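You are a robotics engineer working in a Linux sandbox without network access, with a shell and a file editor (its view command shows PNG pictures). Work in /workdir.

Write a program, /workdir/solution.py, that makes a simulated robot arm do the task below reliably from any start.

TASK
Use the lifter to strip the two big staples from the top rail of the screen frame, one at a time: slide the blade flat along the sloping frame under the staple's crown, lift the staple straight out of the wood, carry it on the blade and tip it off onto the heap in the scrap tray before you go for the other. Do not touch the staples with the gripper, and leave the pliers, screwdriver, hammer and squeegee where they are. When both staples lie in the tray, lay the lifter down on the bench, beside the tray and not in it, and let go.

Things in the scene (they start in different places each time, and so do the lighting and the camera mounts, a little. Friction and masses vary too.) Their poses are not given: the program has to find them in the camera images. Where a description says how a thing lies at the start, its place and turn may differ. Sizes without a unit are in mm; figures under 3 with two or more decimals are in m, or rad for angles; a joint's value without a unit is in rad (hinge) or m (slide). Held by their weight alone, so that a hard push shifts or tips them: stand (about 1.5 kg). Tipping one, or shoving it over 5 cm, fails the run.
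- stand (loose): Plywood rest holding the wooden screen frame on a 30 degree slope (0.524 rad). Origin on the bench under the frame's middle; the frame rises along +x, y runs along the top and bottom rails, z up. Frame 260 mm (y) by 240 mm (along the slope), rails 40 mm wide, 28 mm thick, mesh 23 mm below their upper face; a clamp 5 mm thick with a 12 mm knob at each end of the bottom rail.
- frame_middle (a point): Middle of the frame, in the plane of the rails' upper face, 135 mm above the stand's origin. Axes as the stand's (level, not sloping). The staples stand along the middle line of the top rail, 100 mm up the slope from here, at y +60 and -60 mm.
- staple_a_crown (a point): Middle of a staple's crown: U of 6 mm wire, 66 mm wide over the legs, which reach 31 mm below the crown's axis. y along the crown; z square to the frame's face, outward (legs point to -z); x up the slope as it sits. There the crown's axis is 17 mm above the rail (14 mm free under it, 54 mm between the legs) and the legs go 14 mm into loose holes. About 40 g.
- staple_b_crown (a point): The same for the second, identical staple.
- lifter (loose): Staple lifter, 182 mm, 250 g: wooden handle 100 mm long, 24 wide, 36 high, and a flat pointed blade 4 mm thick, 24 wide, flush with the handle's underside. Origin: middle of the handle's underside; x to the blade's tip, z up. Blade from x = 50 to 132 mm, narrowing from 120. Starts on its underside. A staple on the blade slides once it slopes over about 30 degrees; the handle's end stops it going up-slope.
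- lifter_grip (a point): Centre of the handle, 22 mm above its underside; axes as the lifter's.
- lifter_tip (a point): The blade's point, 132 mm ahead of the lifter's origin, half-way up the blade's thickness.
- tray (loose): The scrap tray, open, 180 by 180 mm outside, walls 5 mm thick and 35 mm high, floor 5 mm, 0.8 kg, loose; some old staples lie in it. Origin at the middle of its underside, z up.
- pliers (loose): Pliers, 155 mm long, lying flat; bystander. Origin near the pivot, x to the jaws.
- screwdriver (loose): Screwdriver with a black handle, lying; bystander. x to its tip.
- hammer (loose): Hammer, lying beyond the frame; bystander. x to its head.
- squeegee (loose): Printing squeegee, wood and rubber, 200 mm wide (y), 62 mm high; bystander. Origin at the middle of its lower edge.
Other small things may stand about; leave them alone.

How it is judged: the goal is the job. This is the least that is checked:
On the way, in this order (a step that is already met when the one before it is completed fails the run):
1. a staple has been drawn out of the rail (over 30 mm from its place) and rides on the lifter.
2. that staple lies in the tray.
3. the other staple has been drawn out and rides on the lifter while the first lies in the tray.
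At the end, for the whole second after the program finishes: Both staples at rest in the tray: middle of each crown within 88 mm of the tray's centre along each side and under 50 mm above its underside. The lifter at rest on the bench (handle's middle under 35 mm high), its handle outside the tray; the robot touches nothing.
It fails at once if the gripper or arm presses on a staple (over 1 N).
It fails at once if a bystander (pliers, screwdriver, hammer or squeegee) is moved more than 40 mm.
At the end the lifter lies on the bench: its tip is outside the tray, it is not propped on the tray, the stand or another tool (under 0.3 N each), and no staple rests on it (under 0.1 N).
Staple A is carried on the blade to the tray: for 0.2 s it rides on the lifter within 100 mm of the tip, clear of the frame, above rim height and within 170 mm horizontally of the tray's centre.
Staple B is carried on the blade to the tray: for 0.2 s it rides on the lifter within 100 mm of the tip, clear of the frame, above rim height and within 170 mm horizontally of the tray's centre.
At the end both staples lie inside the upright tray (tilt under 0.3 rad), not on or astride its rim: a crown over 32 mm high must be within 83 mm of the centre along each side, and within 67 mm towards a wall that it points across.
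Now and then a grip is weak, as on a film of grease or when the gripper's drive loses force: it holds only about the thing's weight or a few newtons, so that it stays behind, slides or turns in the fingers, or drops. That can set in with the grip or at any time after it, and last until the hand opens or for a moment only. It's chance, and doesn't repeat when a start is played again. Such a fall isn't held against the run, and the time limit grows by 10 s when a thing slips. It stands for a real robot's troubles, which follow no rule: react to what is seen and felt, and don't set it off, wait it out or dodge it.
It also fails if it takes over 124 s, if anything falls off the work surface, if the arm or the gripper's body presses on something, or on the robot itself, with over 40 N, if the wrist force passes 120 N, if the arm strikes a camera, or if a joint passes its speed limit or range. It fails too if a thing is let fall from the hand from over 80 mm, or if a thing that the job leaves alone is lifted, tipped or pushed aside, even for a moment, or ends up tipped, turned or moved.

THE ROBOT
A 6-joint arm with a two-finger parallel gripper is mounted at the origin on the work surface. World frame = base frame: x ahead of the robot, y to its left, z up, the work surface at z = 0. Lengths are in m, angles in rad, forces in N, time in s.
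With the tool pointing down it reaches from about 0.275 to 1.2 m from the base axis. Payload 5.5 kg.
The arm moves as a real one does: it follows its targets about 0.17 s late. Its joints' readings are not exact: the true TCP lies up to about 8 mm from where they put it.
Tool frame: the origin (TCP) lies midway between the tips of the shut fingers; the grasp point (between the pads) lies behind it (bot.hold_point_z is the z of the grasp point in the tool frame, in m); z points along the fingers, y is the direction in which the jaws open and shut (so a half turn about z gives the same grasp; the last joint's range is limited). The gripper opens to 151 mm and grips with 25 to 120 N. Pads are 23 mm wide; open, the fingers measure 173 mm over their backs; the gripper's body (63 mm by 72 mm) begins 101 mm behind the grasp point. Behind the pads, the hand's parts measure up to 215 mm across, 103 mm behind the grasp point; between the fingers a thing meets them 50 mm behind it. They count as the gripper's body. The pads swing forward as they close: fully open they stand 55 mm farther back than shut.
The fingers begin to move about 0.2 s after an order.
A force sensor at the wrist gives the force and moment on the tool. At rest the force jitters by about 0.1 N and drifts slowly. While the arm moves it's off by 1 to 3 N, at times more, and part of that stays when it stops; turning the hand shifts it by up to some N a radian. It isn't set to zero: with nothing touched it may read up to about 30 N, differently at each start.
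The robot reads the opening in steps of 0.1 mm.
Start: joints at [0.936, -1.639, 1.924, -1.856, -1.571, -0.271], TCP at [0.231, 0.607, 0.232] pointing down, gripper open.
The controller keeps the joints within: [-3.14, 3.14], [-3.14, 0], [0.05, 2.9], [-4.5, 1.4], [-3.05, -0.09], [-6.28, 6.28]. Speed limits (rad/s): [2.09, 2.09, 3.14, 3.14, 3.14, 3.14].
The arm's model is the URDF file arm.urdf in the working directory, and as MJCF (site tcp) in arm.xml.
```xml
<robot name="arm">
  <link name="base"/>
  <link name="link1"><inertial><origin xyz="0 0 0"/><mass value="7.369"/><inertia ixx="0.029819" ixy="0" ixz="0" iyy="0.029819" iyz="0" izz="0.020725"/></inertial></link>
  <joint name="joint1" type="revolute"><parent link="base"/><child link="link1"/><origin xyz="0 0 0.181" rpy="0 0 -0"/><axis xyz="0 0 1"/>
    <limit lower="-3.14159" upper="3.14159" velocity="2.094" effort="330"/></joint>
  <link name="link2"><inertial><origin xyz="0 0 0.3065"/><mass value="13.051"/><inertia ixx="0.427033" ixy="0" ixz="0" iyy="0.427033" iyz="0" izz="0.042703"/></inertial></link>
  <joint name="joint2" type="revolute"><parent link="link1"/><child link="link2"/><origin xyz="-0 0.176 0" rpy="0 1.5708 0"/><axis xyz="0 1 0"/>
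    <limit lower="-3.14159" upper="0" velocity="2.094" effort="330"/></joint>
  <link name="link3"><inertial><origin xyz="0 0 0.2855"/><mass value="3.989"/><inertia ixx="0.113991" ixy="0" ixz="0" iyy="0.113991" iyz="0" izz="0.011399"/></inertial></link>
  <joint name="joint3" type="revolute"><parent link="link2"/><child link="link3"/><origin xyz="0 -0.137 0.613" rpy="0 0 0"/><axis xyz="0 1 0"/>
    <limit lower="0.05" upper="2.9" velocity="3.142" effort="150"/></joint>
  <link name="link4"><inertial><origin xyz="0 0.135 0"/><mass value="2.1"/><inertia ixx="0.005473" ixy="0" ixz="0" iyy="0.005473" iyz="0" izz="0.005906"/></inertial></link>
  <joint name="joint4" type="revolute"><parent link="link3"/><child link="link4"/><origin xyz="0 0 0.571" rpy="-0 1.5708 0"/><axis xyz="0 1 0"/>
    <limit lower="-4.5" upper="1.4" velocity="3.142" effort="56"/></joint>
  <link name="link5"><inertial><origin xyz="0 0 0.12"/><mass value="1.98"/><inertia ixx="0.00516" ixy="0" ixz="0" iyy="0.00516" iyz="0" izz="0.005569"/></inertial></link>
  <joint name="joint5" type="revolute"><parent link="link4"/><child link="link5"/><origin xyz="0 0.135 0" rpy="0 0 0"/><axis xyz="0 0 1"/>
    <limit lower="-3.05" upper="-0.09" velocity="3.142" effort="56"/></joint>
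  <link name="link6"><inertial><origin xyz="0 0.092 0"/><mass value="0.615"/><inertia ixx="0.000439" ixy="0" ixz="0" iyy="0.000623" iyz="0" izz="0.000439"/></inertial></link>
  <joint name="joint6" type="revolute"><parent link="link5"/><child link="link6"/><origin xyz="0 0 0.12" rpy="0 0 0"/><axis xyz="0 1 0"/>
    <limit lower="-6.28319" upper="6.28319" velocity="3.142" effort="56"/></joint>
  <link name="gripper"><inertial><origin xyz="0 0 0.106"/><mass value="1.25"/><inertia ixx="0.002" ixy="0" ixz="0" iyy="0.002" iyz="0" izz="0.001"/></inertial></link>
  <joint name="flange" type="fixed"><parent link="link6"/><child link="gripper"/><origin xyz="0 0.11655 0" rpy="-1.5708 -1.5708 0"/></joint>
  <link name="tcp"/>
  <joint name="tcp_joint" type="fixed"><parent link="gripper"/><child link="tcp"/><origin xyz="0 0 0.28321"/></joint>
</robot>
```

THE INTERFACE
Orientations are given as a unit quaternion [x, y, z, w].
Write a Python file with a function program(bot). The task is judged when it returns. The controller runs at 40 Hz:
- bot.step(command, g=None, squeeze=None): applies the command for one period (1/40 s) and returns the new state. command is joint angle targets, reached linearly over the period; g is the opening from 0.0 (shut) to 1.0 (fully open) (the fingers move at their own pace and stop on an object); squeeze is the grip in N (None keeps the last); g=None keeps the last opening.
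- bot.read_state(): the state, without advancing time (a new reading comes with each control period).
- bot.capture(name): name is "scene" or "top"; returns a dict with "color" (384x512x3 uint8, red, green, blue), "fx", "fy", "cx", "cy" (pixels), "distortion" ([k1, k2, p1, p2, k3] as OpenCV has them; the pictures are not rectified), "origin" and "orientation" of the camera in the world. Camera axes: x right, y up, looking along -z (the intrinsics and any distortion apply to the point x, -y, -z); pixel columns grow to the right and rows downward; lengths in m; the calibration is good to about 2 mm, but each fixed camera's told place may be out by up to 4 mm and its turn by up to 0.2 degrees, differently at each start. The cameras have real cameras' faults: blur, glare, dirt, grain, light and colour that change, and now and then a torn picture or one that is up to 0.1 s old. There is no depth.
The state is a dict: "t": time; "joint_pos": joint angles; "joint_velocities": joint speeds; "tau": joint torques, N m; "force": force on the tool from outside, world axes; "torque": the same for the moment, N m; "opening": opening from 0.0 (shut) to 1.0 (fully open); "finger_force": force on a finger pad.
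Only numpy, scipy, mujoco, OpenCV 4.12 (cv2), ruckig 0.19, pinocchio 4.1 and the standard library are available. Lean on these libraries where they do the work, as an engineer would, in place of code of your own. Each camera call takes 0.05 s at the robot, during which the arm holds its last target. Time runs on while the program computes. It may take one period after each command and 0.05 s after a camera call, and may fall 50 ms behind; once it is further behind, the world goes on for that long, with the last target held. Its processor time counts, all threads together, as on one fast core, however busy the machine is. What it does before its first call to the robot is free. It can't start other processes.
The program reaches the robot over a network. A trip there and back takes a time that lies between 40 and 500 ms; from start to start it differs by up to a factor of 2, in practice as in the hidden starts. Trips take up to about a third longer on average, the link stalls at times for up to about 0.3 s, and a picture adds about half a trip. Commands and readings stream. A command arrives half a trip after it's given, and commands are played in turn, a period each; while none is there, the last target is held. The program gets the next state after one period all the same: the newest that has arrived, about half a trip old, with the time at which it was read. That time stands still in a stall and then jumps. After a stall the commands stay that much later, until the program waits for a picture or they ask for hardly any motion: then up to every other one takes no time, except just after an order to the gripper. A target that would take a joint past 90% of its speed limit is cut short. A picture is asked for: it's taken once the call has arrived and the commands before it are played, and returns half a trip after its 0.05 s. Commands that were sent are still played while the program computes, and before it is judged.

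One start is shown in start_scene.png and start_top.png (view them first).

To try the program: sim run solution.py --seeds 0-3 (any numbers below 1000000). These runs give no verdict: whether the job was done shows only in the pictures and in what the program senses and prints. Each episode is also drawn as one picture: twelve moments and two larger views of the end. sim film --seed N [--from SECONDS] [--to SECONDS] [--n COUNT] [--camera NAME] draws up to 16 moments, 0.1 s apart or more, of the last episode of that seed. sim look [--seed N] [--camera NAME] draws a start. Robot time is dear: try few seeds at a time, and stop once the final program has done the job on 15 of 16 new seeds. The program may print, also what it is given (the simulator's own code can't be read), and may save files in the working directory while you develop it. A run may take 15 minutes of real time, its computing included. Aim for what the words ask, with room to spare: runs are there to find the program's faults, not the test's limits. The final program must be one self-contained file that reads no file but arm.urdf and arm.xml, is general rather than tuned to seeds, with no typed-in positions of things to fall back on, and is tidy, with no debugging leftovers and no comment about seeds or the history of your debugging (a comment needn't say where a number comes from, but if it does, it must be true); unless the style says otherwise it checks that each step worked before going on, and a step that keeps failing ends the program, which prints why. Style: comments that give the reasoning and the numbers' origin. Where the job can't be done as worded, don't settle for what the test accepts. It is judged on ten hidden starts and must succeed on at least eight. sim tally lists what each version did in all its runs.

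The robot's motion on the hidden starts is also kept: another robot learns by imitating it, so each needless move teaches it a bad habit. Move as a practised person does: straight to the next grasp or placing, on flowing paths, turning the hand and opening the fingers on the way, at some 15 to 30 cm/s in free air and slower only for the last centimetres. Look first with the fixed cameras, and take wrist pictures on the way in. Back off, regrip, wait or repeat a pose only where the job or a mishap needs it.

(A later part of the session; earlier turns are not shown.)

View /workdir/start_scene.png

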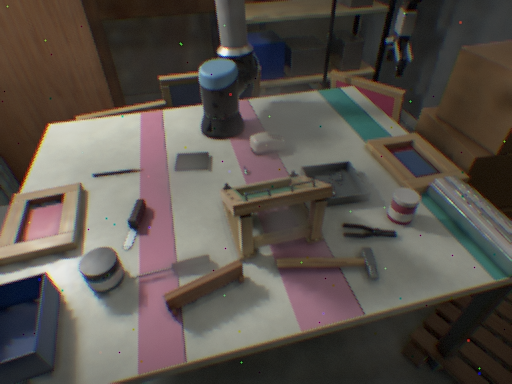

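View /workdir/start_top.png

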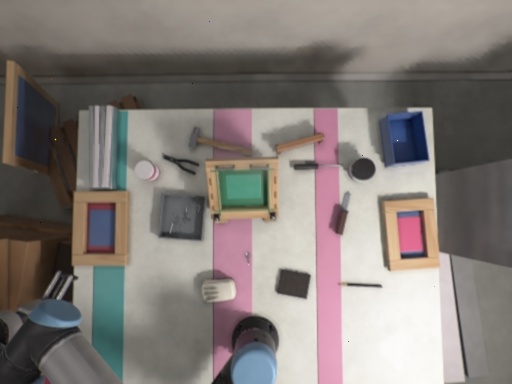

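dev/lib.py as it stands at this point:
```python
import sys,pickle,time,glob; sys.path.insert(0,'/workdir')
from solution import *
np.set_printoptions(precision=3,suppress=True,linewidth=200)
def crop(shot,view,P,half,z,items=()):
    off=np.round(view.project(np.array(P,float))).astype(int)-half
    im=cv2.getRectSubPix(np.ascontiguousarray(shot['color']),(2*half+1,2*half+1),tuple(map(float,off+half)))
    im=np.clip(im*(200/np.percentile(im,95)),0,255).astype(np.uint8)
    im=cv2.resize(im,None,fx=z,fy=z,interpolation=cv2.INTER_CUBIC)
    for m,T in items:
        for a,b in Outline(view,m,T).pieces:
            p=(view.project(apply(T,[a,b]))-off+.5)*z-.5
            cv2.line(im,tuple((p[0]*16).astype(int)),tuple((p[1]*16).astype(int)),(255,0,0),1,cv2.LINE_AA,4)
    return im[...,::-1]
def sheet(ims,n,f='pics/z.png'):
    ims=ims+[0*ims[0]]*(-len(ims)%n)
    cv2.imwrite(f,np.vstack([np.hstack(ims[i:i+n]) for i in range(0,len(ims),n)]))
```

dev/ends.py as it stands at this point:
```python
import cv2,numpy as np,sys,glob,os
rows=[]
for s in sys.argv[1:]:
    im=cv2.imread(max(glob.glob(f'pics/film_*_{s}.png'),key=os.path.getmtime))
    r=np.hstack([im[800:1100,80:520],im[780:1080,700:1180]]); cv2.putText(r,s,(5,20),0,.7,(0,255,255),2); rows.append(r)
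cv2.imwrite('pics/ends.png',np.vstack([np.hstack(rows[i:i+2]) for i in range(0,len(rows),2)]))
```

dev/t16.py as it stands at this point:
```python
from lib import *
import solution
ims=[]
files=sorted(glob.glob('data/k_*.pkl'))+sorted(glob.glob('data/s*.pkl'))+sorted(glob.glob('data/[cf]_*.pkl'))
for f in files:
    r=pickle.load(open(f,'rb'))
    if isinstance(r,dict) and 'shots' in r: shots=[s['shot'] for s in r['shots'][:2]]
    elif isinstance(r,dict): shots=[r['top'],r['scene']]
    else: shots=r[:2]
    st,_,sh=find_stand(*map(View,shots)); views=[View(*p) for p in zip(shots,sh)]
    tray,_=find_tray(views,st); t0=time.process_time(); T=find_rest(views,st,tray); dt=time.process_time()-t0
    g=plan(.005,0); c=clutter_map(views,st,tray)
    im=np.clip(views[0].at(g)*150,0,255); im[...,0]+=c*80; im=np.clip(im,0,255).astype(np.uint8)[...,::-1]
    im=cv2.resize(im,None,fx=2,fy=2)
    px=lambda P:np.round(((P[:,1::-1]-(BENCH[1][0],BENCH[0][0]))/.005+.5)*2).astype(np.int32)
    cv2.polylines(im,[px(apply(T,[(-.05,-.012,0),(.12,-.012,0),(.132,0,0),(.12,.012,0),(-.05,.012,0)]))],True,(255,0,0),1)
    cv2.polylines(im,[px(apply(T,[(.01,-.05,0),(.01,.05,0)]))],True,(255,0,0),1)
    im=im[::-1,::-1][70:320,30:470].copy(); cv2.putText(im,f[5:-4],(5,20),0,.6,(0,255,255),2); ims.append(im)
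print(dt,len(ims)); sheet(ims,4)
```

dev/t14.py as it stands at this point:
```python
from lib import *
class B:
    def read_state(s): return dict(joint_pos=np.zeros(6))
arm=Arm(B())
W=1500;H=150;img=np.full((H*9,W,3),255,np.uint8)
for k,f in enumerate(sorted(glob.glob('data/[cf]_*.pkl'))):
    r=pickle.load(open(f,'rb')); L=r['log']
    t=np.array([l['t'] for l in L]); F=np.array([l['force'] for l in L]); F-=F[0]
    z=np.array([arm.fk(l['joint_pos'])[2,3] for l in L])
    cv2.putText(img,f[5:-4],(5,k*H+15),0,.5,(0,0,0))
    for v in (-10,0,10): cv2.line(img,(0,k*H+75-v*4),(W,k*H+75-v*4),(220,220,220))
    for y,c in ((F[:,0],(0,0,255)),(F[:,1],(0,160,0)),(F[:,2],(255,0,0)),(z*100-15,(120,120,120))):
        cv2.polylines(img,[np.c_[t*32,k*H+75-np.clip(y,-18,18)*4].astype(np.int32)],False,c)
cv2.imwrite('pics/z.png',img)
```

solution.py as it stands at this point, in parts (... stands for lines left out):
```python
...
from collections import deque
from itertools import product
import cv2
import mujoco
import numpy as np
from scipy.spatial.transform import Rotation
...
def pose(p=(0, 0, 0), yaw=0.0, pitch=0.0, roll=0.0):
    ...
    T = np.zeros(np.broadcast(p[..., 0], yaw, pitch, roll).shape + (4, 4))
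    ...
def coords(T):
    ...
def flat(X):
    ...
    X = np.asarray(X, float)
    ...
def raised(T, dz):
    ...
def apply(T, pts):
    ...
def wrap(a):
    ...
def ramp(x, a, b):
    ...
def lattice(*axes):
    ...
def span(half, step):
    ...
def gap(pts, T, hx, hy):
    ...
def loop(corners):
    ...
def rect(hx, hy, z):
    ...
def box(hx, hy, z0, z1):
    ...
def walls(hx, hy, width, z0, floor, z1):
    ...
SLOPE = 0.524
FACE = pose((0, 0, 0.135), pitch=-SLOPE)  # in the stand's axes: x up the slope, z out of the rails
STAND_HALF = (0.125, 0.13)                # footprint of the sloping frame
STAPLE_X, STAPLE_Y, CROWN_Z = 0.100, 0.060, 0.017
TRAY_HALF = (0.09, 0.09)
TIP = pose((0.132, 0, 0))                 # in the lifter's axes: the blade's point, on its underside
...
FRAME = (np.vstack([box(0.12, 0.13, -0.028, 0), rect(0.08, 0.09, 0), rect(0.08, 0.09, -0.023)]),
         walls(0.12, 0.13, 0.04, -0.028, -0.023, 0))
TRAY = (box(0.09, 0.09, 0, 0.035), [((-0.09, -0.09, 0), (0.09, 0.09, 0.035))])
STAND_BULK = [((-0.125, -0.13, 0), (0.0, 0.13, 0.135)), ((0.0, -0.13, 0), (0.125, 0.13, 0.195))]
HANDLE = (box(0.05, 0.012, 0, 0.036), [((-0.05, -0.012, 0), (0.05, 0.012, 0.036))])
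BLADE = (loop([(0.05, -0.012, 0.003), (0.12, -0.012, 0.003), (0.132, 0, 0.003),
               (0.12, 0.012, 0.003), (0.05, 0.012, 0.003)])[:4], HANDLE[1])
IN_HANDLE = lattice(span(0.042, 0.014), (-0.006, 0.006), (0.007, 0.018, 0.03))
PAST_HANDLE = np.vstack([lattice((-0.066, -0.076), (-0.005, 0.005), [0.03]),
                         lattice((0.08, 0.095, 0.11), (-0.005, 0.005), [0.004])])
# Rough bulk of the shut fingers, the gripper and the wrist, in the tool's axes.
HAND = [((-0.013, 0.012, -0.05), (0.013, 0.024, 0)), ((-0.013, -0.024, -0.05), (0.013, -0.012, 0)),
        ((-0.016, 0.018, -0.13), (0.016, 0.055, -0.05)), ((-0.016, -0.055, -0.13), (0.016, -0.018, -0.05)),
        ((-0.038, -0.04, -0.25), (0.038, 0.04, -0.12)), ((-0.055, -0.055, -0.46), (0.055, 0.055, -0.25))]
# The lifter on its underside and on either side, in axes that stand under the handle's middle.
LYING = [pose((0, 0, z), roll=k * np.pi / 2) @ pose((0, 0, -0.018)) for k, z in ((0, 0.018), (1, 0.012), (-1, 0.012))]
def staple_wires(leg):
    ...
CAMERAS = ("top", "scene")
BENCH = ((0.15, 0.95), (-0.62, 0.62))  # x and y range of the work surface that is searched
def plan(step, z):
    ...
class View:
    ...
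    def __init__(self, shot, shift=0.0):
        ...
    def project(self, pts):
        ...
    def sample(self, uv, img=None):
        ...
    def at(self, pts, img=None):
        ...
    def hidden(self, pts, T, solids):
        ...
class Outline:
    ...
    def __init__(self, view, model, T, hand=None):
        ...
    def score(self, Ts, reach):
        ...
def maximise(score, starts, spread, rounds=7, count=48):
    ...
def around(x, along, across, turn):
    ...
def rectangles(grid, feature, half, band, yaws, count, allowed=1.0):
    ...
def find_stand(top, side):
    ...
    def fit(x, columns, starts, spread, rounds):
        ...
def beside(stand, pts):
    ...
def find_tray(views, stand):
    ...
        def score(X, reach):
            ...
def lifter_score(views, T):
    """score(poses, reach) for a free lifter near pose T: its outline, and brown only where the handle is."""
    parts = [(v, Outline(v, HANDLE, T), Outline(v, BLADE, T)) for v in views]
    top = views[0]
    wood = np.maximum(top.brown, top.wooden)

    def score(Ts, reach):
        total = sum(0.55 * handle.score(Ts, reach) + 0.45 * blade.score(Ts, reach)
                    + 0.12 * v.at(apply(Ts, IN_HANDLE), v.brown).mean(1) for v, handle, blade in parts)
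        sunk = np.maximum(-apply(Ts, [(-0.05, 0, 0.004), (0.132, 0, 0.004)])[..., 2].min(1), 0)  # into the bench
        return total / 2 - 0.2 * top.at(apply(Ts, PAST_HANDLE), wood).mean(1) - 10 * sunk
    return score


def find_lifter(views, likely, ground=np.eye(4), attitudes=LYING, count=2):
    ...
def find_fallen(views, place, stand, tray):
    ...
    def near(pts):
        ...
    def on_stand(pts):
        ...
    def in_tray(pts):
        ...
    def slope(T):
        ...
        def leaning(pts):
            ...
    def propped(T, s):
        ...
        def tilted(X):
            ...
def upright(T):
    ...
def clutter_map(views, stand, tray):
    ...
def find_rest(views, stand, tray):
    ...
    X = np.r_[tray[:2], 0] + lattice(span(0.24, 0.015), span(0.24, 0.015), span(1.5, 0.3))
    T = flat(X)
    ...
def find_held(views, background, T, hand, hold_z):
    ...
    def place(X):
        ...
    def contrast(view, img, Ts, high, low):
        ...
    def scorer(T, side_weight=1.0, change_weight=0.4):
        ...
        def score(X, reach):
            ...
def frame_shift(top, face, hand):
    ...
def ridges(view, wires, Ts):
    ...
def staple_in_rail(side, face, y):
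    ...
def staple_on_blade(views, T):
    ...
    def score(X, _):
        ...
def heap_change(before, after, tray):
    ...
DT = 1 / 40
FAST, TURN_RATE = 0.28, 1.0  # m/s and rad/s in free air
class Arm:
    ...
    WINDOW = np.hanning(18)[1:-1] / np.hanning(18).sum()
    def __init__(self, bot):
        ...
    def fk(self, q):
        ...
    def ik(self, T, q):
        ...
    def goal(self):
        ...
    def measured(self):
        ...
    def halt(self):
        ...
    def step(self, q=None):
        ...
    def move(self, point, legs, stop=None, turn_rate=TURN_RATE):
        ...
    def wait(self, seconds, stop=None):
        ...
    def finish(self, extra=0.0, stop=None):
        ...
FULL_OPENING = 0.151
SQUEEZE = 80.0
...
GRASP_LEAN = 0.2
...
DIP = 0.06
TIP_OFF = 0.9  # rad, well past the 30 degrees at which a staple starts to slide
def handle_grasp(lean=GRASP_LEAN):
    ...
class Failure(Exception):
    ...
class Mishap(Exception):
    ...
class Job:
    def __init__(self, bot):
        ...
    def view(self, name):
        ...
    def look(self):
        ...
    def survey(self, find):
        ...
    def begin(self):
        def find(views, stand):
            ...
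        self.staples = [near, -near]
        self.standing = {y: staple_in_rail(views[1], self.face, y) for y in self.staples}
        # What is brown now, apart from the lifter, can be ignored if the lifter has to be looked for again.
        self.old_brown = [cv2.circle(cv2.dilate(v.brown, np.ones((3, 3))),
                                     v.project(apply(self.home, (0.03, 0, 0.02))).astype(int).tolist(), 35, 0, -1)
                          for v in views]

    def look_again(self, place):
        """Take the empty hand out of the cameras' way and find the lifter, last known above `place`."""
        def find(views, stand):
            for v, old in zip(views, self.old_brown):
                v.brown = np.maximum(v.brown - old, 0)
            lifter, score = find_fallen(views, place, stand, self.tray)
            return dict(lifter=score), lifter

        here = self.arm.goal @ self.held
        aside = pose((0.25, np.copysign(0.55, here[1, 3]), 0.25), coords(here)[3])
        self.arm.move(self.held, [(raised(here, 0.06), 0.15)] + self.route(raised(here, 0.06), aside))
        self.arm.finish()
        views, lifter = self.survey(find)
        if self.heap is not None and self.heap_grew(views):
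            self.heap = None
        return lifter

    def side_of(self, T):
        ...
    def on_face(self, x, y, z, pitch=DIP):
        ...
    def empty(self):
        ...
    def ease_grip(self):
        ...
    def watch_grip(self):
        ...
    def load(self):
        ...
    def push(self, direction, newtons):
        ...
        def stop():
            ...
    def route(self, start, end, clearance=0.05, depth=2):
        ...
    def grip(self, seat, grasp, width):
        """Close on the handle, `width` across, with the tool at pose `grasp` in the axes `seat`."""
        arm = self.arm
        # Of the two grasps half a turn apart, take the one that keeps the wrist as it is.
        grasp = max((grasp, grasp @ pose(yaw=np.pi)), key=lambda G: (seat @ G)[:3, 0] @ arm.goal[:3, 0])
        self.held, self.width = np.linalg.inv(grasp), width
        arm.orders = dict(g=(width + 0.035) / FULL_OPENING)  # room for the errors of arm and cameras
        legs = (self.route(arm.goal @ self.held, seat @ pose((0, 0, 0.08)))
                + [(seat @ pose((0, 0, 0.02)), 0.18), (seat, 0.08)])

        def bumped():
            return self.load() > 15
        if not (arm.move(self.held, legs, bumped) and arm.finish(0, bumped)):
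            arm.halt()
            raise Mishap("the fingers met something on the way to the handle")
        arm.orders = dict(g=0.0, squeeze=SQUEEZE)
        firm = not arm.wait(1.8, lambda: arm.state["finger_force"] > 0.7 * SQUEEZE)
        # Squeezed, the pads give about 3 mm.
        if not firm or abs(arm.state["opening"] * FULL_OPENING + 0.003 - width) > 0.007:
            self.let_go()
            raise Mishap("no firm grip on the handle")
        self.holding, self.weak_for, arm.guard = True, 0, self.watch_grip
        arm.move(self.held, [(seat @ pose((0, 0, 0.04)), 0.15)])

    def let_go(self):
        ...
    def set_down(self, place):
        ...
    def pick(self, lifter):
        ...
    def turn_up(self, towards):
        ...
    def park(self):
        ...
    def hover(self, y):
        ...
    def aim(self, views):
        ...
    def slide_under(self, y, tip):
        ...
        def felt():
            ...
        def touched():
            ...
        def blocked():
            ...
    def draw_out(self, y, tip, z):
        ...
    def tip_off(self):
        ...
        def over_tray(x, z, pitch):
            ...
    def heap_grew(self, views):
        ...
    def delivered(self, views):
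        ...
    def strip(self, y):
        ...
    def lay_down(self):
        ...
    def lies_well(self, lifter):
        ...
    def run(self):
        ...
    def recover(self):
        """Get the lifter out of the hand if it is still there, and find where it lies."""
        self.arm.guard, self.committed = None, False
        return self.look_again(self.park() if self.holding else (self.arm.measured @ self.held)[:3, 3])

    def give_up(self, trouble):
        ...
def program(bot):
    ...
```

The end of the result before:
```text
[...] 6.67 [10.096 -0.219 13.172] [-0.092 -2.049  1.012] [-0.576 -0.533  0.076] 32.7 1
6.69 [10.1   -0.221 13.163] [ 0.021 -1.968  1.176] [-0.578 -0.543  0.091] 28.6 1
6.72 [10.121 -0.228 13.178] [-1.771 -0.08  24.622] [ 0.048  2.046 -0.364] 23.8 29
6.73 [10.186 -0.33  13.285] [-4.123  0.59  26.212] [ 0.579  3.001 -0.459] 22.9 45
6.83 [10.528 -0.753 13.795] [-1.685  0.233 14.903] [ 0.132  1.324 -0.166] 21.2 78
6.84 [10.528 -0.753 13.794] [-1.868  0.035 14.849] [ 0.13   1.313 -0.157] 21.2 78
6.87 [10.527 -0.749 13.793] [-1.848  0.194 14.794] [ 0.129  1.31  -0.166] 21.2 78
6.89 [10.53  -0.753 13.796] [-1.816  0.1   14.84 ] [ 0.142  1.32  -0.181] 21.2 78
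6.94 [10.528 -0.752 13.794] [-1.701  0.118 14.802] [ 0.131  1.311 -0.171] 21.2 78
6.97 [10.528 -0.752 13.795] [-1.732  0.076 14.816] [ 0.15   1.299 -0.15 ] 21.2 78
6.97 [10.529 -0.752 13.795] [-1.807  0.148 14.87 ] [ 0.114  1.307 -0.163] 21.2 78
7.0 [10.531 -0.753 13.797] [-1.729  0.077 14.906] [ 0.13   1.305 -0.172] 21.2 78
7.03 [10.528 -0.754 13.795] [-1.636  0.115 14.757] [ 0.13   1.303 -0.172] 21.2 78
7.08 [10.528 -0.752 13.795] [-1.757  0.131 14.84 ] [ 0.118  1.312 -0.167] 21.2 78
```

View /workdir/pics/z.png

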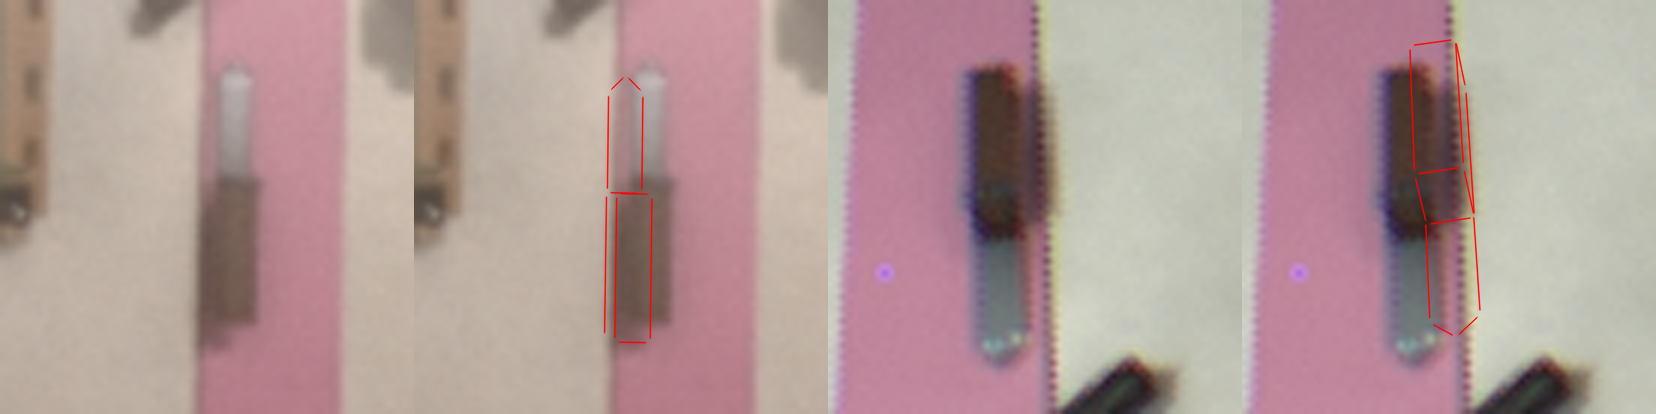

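```bash
cd /workdir && cp solution.py dev/v19.py && python - <<'E'
s=open('solution.py').read()
def r(a,b):
    global s
    assert s.count(a)==1,a
    s=s.replace(a,b)
r('''PAST_HANDLE = np.vstack''','''ON_BLADE = lattice(np.linspace(0.07, 0.115, 4), (-0.005, 0.005), [0.004])
PAST_HANDLE = np.vstack''')
r('''    """score(poses, reach) for a free lifter near pose T: its outline, and brown only where the handle is."""
''','''    """score(poses, reach) for a free lifter near pose T: its outline, brown only where the handle is, and a grey
    blade. Without the last, the lifter's shadow and the edge of a stripe on the bench can pass for it."""
''')
r('''                    + 0.12 * v.at(apply(Ts, IN_HANDLE), v.brown).mean(1) for v, handle, blade in parts)
''','''                    + 0.12 * v.at(apply(Ts, IN_HANDLE), v.brown).mean(1)
                    - 0.15 * abs(T[2, 2]) * ramp(abs(v.at(apply(Ts, ON_BLADE), v.green)), 0.1, 0.3).mean(1)
                    for v, handle, blade in parts)
''')
open('solution.py','w').write(s)
E
cat > dev/t22.py <<'E'
from lib import *
sys.path.insert(0,'dev'); import v19
ims=[]
files=sorted(glob.glob('data/[ighk]_*.pkl'))+sorted(glob.glob('data/s*.pkl'))+sorted(glob.glob('data/[cf]_*.pkl'))
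for f in files:
    r=pickle.load(open(f,'rb'))
    if isinstance(r,dict) and 'shots' in r: shots=[s['shot'] for s in r['shots'][:2]]
    elif isinstance(r,dict): shots=[r['top'],r['scene']]
    else: shots=r[:2]
    st,_,sh=find_stand(*map(View,shots)); views=[View(*p) for p in zip(shots,sh)]
    tray,_=find_tray(views,st); lk=lambda p: beside(st,p)*(gap(p,flat(tray),*TRAY_HALF)>.15)
    T,s=find_lifter(views,lk,attitudes=LYING[:1],count=6); T0,s0=v19.find_lifter(views,lk,attitudes=v19.LYING[:1],count=6)
    # best rival 10-25 mm to the side
    def rival(mod):
        Ts=T@pose(lattice(span(.015,.003),np.r_[-np.arange(.01,.03,.002),np.arange(.01,.03,.002)],[0])); Ts=np.concatenate([Ts@pose(yaw=a) for a in span(.12,.03)])
        sc=mod.lifter_score(views,T); return sc(T[None],.85)[0]-sc(Ts,.85).max()
    import solution
    print(f[5:-4],'%.2f %.2f'%(s0,s),(T-T0)[:2,3]*1e3,'margin %.3f -> %.3f'%(rival(v19),rival(solution)))
    ims+=[crop(shots[k],views[k],apply(T,(.04,0,0)),32,3,[(HANDLE,T),(BLADE,T)]) for k in (0,1)]
sheet(ims,10)
E
python dev/t22.py
```

View /workdir/pics/z.png

```text
g_500663 0.62 0.62 [ 0.043 -0.118] margin 0.096 -> 0.096
g_505698 0.61 0.61 [-0.231  0.089] margin 0.120 -> 0.120
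h_524992 0.61 0.60 [ 0.193 -0.295] margin 0.079 -> 0.086
i_512223 0.61 0.58 [ 0.106 -0.006] margin 0.081 -> 0.057
i_528359 0.54 0.54 [ 11.93  -10.453] margin -0.002 -> 0.041
k_504250 0.58 0.58 [0. 0.] margin 0.070 -> 0.070
s0 0.44 0.44 [-0.296  0.065] margin 0.066 -> 0.065
s1 0.69 0.69 [0. 0.] margin 0.165 -> 0.165
s10 0.62 0.62 [0.241 0.065] margin 0.098 -> 0.102
s11 0.61 0.61 [0. 0.] margin 0.142 -> 0.142
s2 0.61 0.61 [ 0.011 -0.009] margin 0.089 -> 0.089
s3 0.57 0.56 [-0.314 -0.062] margin 0.060 -> 0.060
s4 0.56 0.55 [ 0.541 -0.341] margin 0.044 -> 0.063
s5 0.70 0.70 [0.532 0.146] margin 0.097 -> 0.097
s6 0.60 0.60 [0. 0.] margin 0.080 -> 0.081
s7 0.62 0.61 [0.11  0.035] margin 0.087 -> 0.111
s8 0.65 0.65 [-0.251 -0.138] margin 0.099 -> 0.102
s9 0.64 0.64 [0.298 0.1  ] margin 0.085 -> 0.085
c_495193 0.65 0.64 [ 0.345 -0.02 ] margin 0.055 -> 0.058
c_501249 0.65 0.65 [-0.015  0.066] margin 0.110 -> 0.110
c_508973 0.56 0.56 [-0.04  0.03] margin 0.078 -> 0.079
c_509514 0.62 0.62 [-0.02   0.018] margin 0.087 -> 0.085
c_520321 0.58 0.58 [-0.109 -0.1  ] margin 0.076 -> 0.076
c_521450 0.63 0.62 [0.373 0.33 ] margin 0.117 -> 0.117
c_523189 0.66 0.66 [ 0.186 -0.106] margin 0.120 -> 0.120
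c_528035 0.60 0.60 [0.433 0.02 ] margin 0.072 -> 0.077
f_510121 0.55 0.55 [-0.265 -0.72 ] margin 0.056 -> 0.070
```

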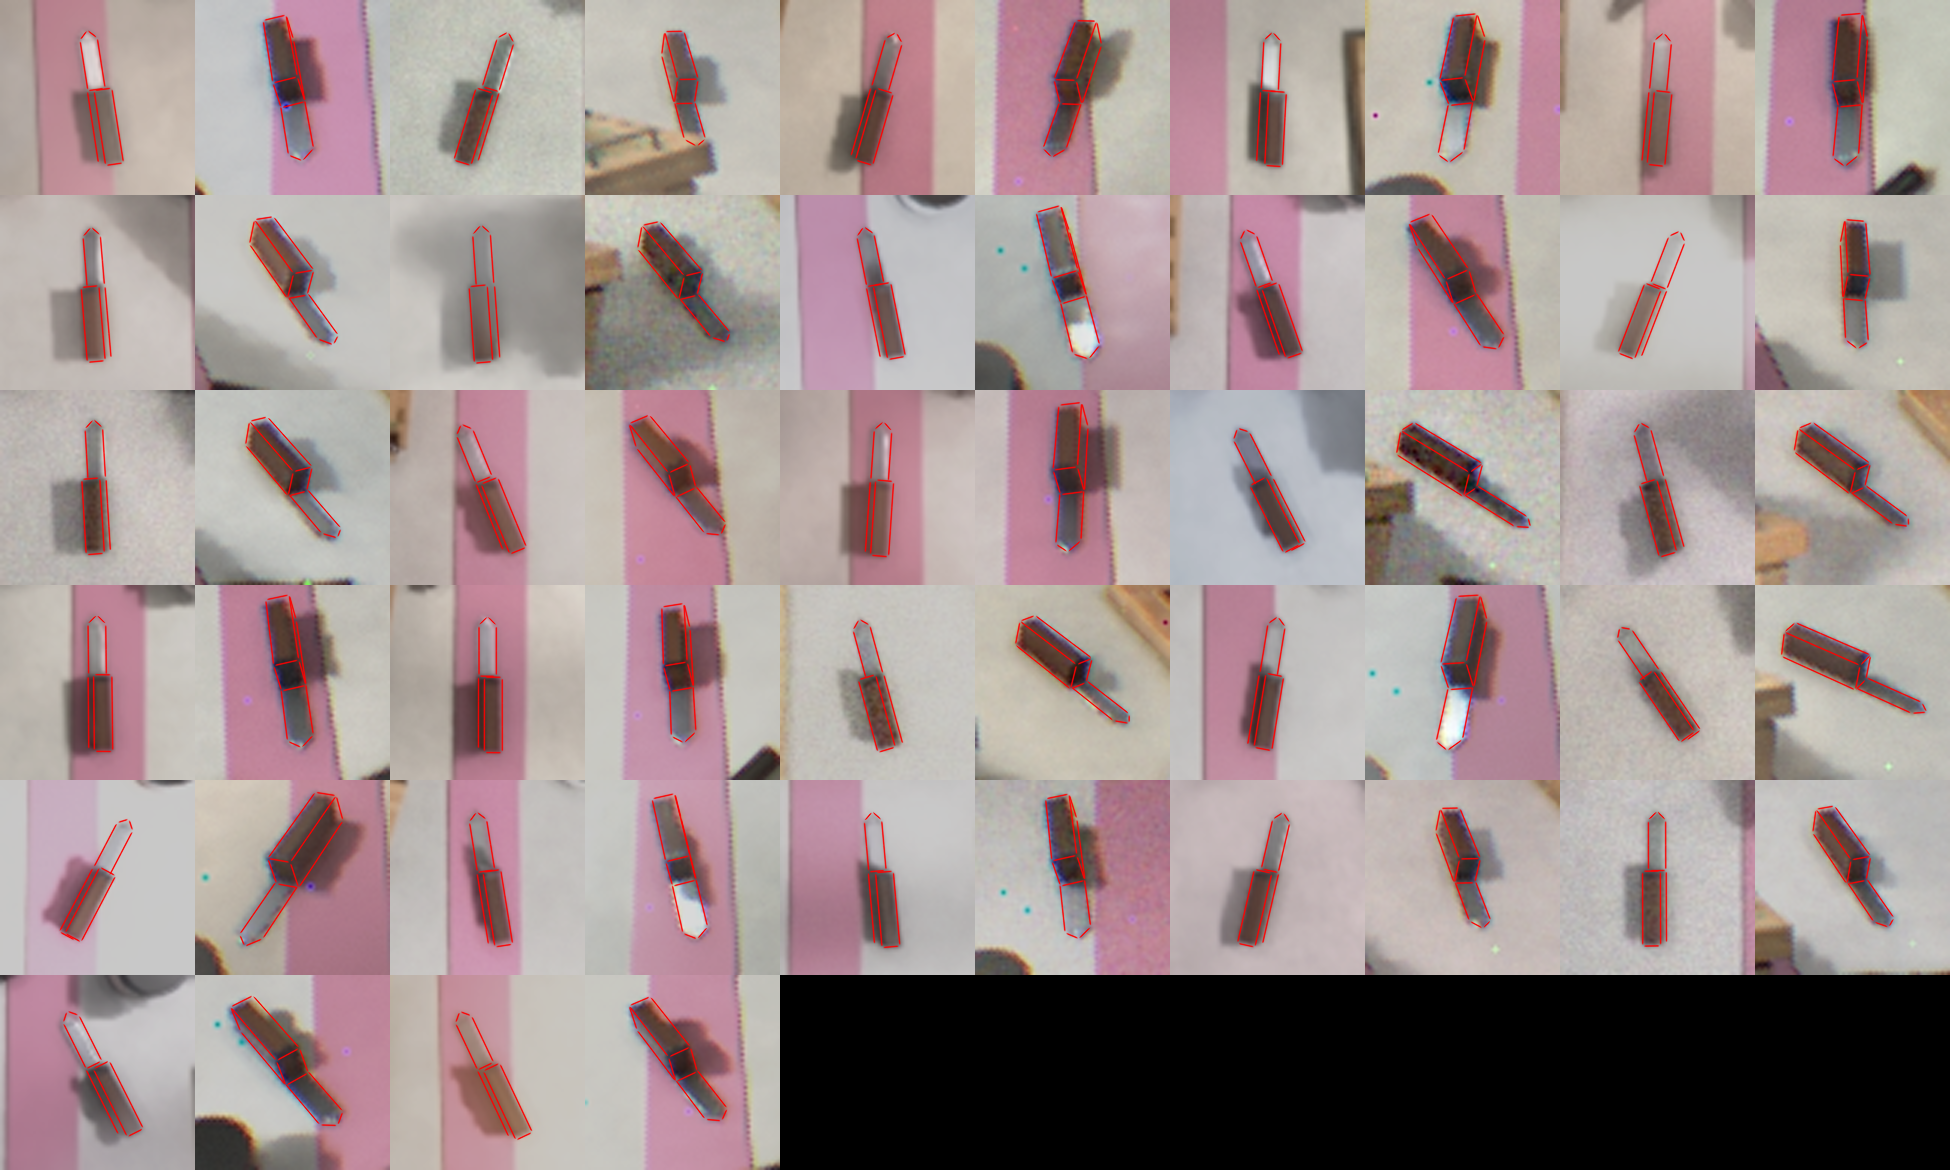

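```bash
cd /workdir && sed -i 's/g=(width + 0.035) \/ FULL_OPENING/g=(width + 0.045) \/ FULL_OPENING/' solution.py && cat > dev/t23.py <<'E'
from lib import *
sys.path.insert(0,'dev'); import v19, solution
for f in glob.glob('data/[mf]_*.pkl'):
    r=pickle.load(open(f,'rb')); S=r['shots']
    V0=[View(S[k]['shot'],r['shifts'][k]) for k in (0,1)]
    old=[cv2.circle(cv2.dilate(v.brown,np.ones((3,3))),v.project(apply(r['home'],(.03,0,.02))).astype(int).tolist(),35,0,-1) for v in V0]
    for i,s in enumerate(S):
        if s['name']=='top' and 'look_again' in str(s['stack']):
            V=[View(S[i+k]['shot'],r['shifts'][k]) for k in (0,1)]
            for v,o in zip(V,old): v.brown=np.maximum(v.brown-o,0)
            (A,a),(B,b)=[m.find_fallen(V,np.array([.5,0,0]),r['stand'],r['tray']) for m in (v19,solution)]
            print(f,round(a,2),round(b,2),coords(B),'diff',(coords(B)-coords(A)))
E
python dev/t23.py; sim run solution.py --seeds 151 | grep -v -E "drawn|printed"
```

```text
data/m_495193.pkl 0.45 0.45 [ 0.463 -0.326  0.    -0.172  0.     0.   ] diff [ 0.     0.     0.    -0.004  0.     0.   ]
data/m_495193.pkl 0.48 0.48 [ 0.459 -0.317  0.     0.03   0.     0.   ] diff [ 0.     0.     0.    -0.004  0.     0.   ]
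data/m_501249.pkl 0.54 0.54 [0.462 0.294 0.    0.615 0.    0.   ] diff [-0. -0.  0.  0.  0.  0.]
data/f_510121.pkl 0.42 0.42 [0.442 0.222 0.027 2.804 0.    1.571] diff [0. 0. 0. 0. 0. 0.]
data/m_520321.pkl 0.55 0.55 [ 0.417 -0.029  0.016 -1.108 -0.387  0.523] diff [ 0.001  0.001  0.    -0.022 -0.005  0.006]
data/m_520321.pkl 0.44 0.44 [ 0.575 -0.111  0.126 -3.038  0.524 -1.58 ] diff [0. 0. 0. 0. 0. 0.]
data/m_520321.pkl 0.44 0.44 [ 0.611 -0.133  0.156 -2.906  0.65   1.628] diff [0. 0. 0. 0. 0. 0.]
data/m_523189.pkl 0.53 0.53 [0.452 0.288 0.    0.012 0.    0.   ] diff [ 0. -0.  0.  0.  0.  0.]
data/m_509514.pkl 0.51 0.49 [ 0.473 -0.087  0.115 -0.117 -0.67   1.503] diff [-0.004 -0.012  0.008  0.125  0.019  1.508]
seed 151: ran (40.68 s, 0.92 s of it while the program computed)
  peaks (forces smoothed over 0.04 s; joint_speed as a share of its limit): {'wrist_N': 20.24, 'joint_speed': 0.52}
    Both staples are in the tray and the lifter lies beside it.
1 run
```

```bash
cd /workdir && python - <<'E'
s=open('solution.py').read()
def r(a,b):
    global s
    assert s.count(a)==1,a
    s=s.replace(a,b)
r("- 0.15 * abs(T[2, 2]) * ramp","- 0.15 * on_bench * ramp")
r('''    top = views[0]
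    wood =''','''    top, on_bench = views[0], T[2, 3] < 0.005
    wood =''')
open('solution.py','w').write(s)
E
python dev/t23.py | sed 's/.*diff//'; python dev/t22.py | grep -E "i_5283"; awk 'length>120{print NR": "length}' solution.py; sim run solution.py --seeds 160-165 | grep -v -E "drawn|printed"; sim tally | tail -1; python dev/ends.py 160 161 162 163 164 165
```

View /workdir/pics/ends.png

```text
 [ 0.     0.     0.    -0.004  0.     0.   ]
 [ 0.     0.     0.    -0.004  0.     0.   ]
 [-0. -0.  0.  0.  0.  0.]
 [0. 0. 0. 0. 0. 0.]
 [0. 0. 0. 0. 0. 0.]
 [0. 0. 0. 0. 0. 0.]
 [0. 0. 0. 0. 0. 0.]
 [ 0. -0.  0.  0.  0.  0.]
 [0. 0. 0. 0. 0. 0.]
i_528359 0.54 0.54 [ 11.93  -10.453] margin -0.002 -> 0.041
seed 160: ran (39.31 s, 0.93 s of it while the program computed)
  peaks (forces smoothed over 0.04 s; joint_speed as a share of its limit): {'wrist_N': 18.34, 'joint_speed': 0.44}
    Both staples are in the tray and the lifter lies beside it.
seed 161: ran (42.36 s, 0.99 s of it while the program computed)
  peaks (forces smoothed over 0.04 s; joint_speed as a share of its limit): {'wrist_N': 18.77, 'joint_speed': 0.34}
    Both staples are in the tray and the lifter lies beside it.
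seed 162: ran (38.46 s, 1.02 s of it while the program computed)
  peaks (forces smoothed over 0.04 s; joint_speed as a share of its limit): {'wrist_N': 18.02, 'joint_speed': 0.37}
    Both staples are in the tray and the lifter lies beside it.
seed 163: ran (60.77 s, 3.22 s of it while the program computed)
  peaks (forces smoothed over 0.04 s; joint_speed as a share of its limit): {'wrist_N': 33.11, 'joint_speed': 0.35}
    12.6 s: the blade is blocked
    Both staples are in the tray and the lifter lies beside it.
seed 164: ran (38.77 s, 0.92 s of it while the program computed)
  peaks (forces smoothed over 0.04 s; joint_speed as a share of its limit): {'wrist_N': 19.89, 'joint_speed': 0.36}
    Both staples are in the tray and the lifter lies beside it.
seed 165: ran (41.11 s, 0.9 s of it while the program computed)
  peaks (forces smoothed over 0.04 s; joint_speed as a share of its limit): {'wrist_N': 21.25, 'joint_speed': 0.36}
    Both staples are in the tray and the lifter lies beside it.
6 run
version 22, solution.py as it stands: 6 runs, on seeds 160-165; peak wrist force 33 N, highest fall 28 mm, largest shift of a thing to be left alone 7 mm
```

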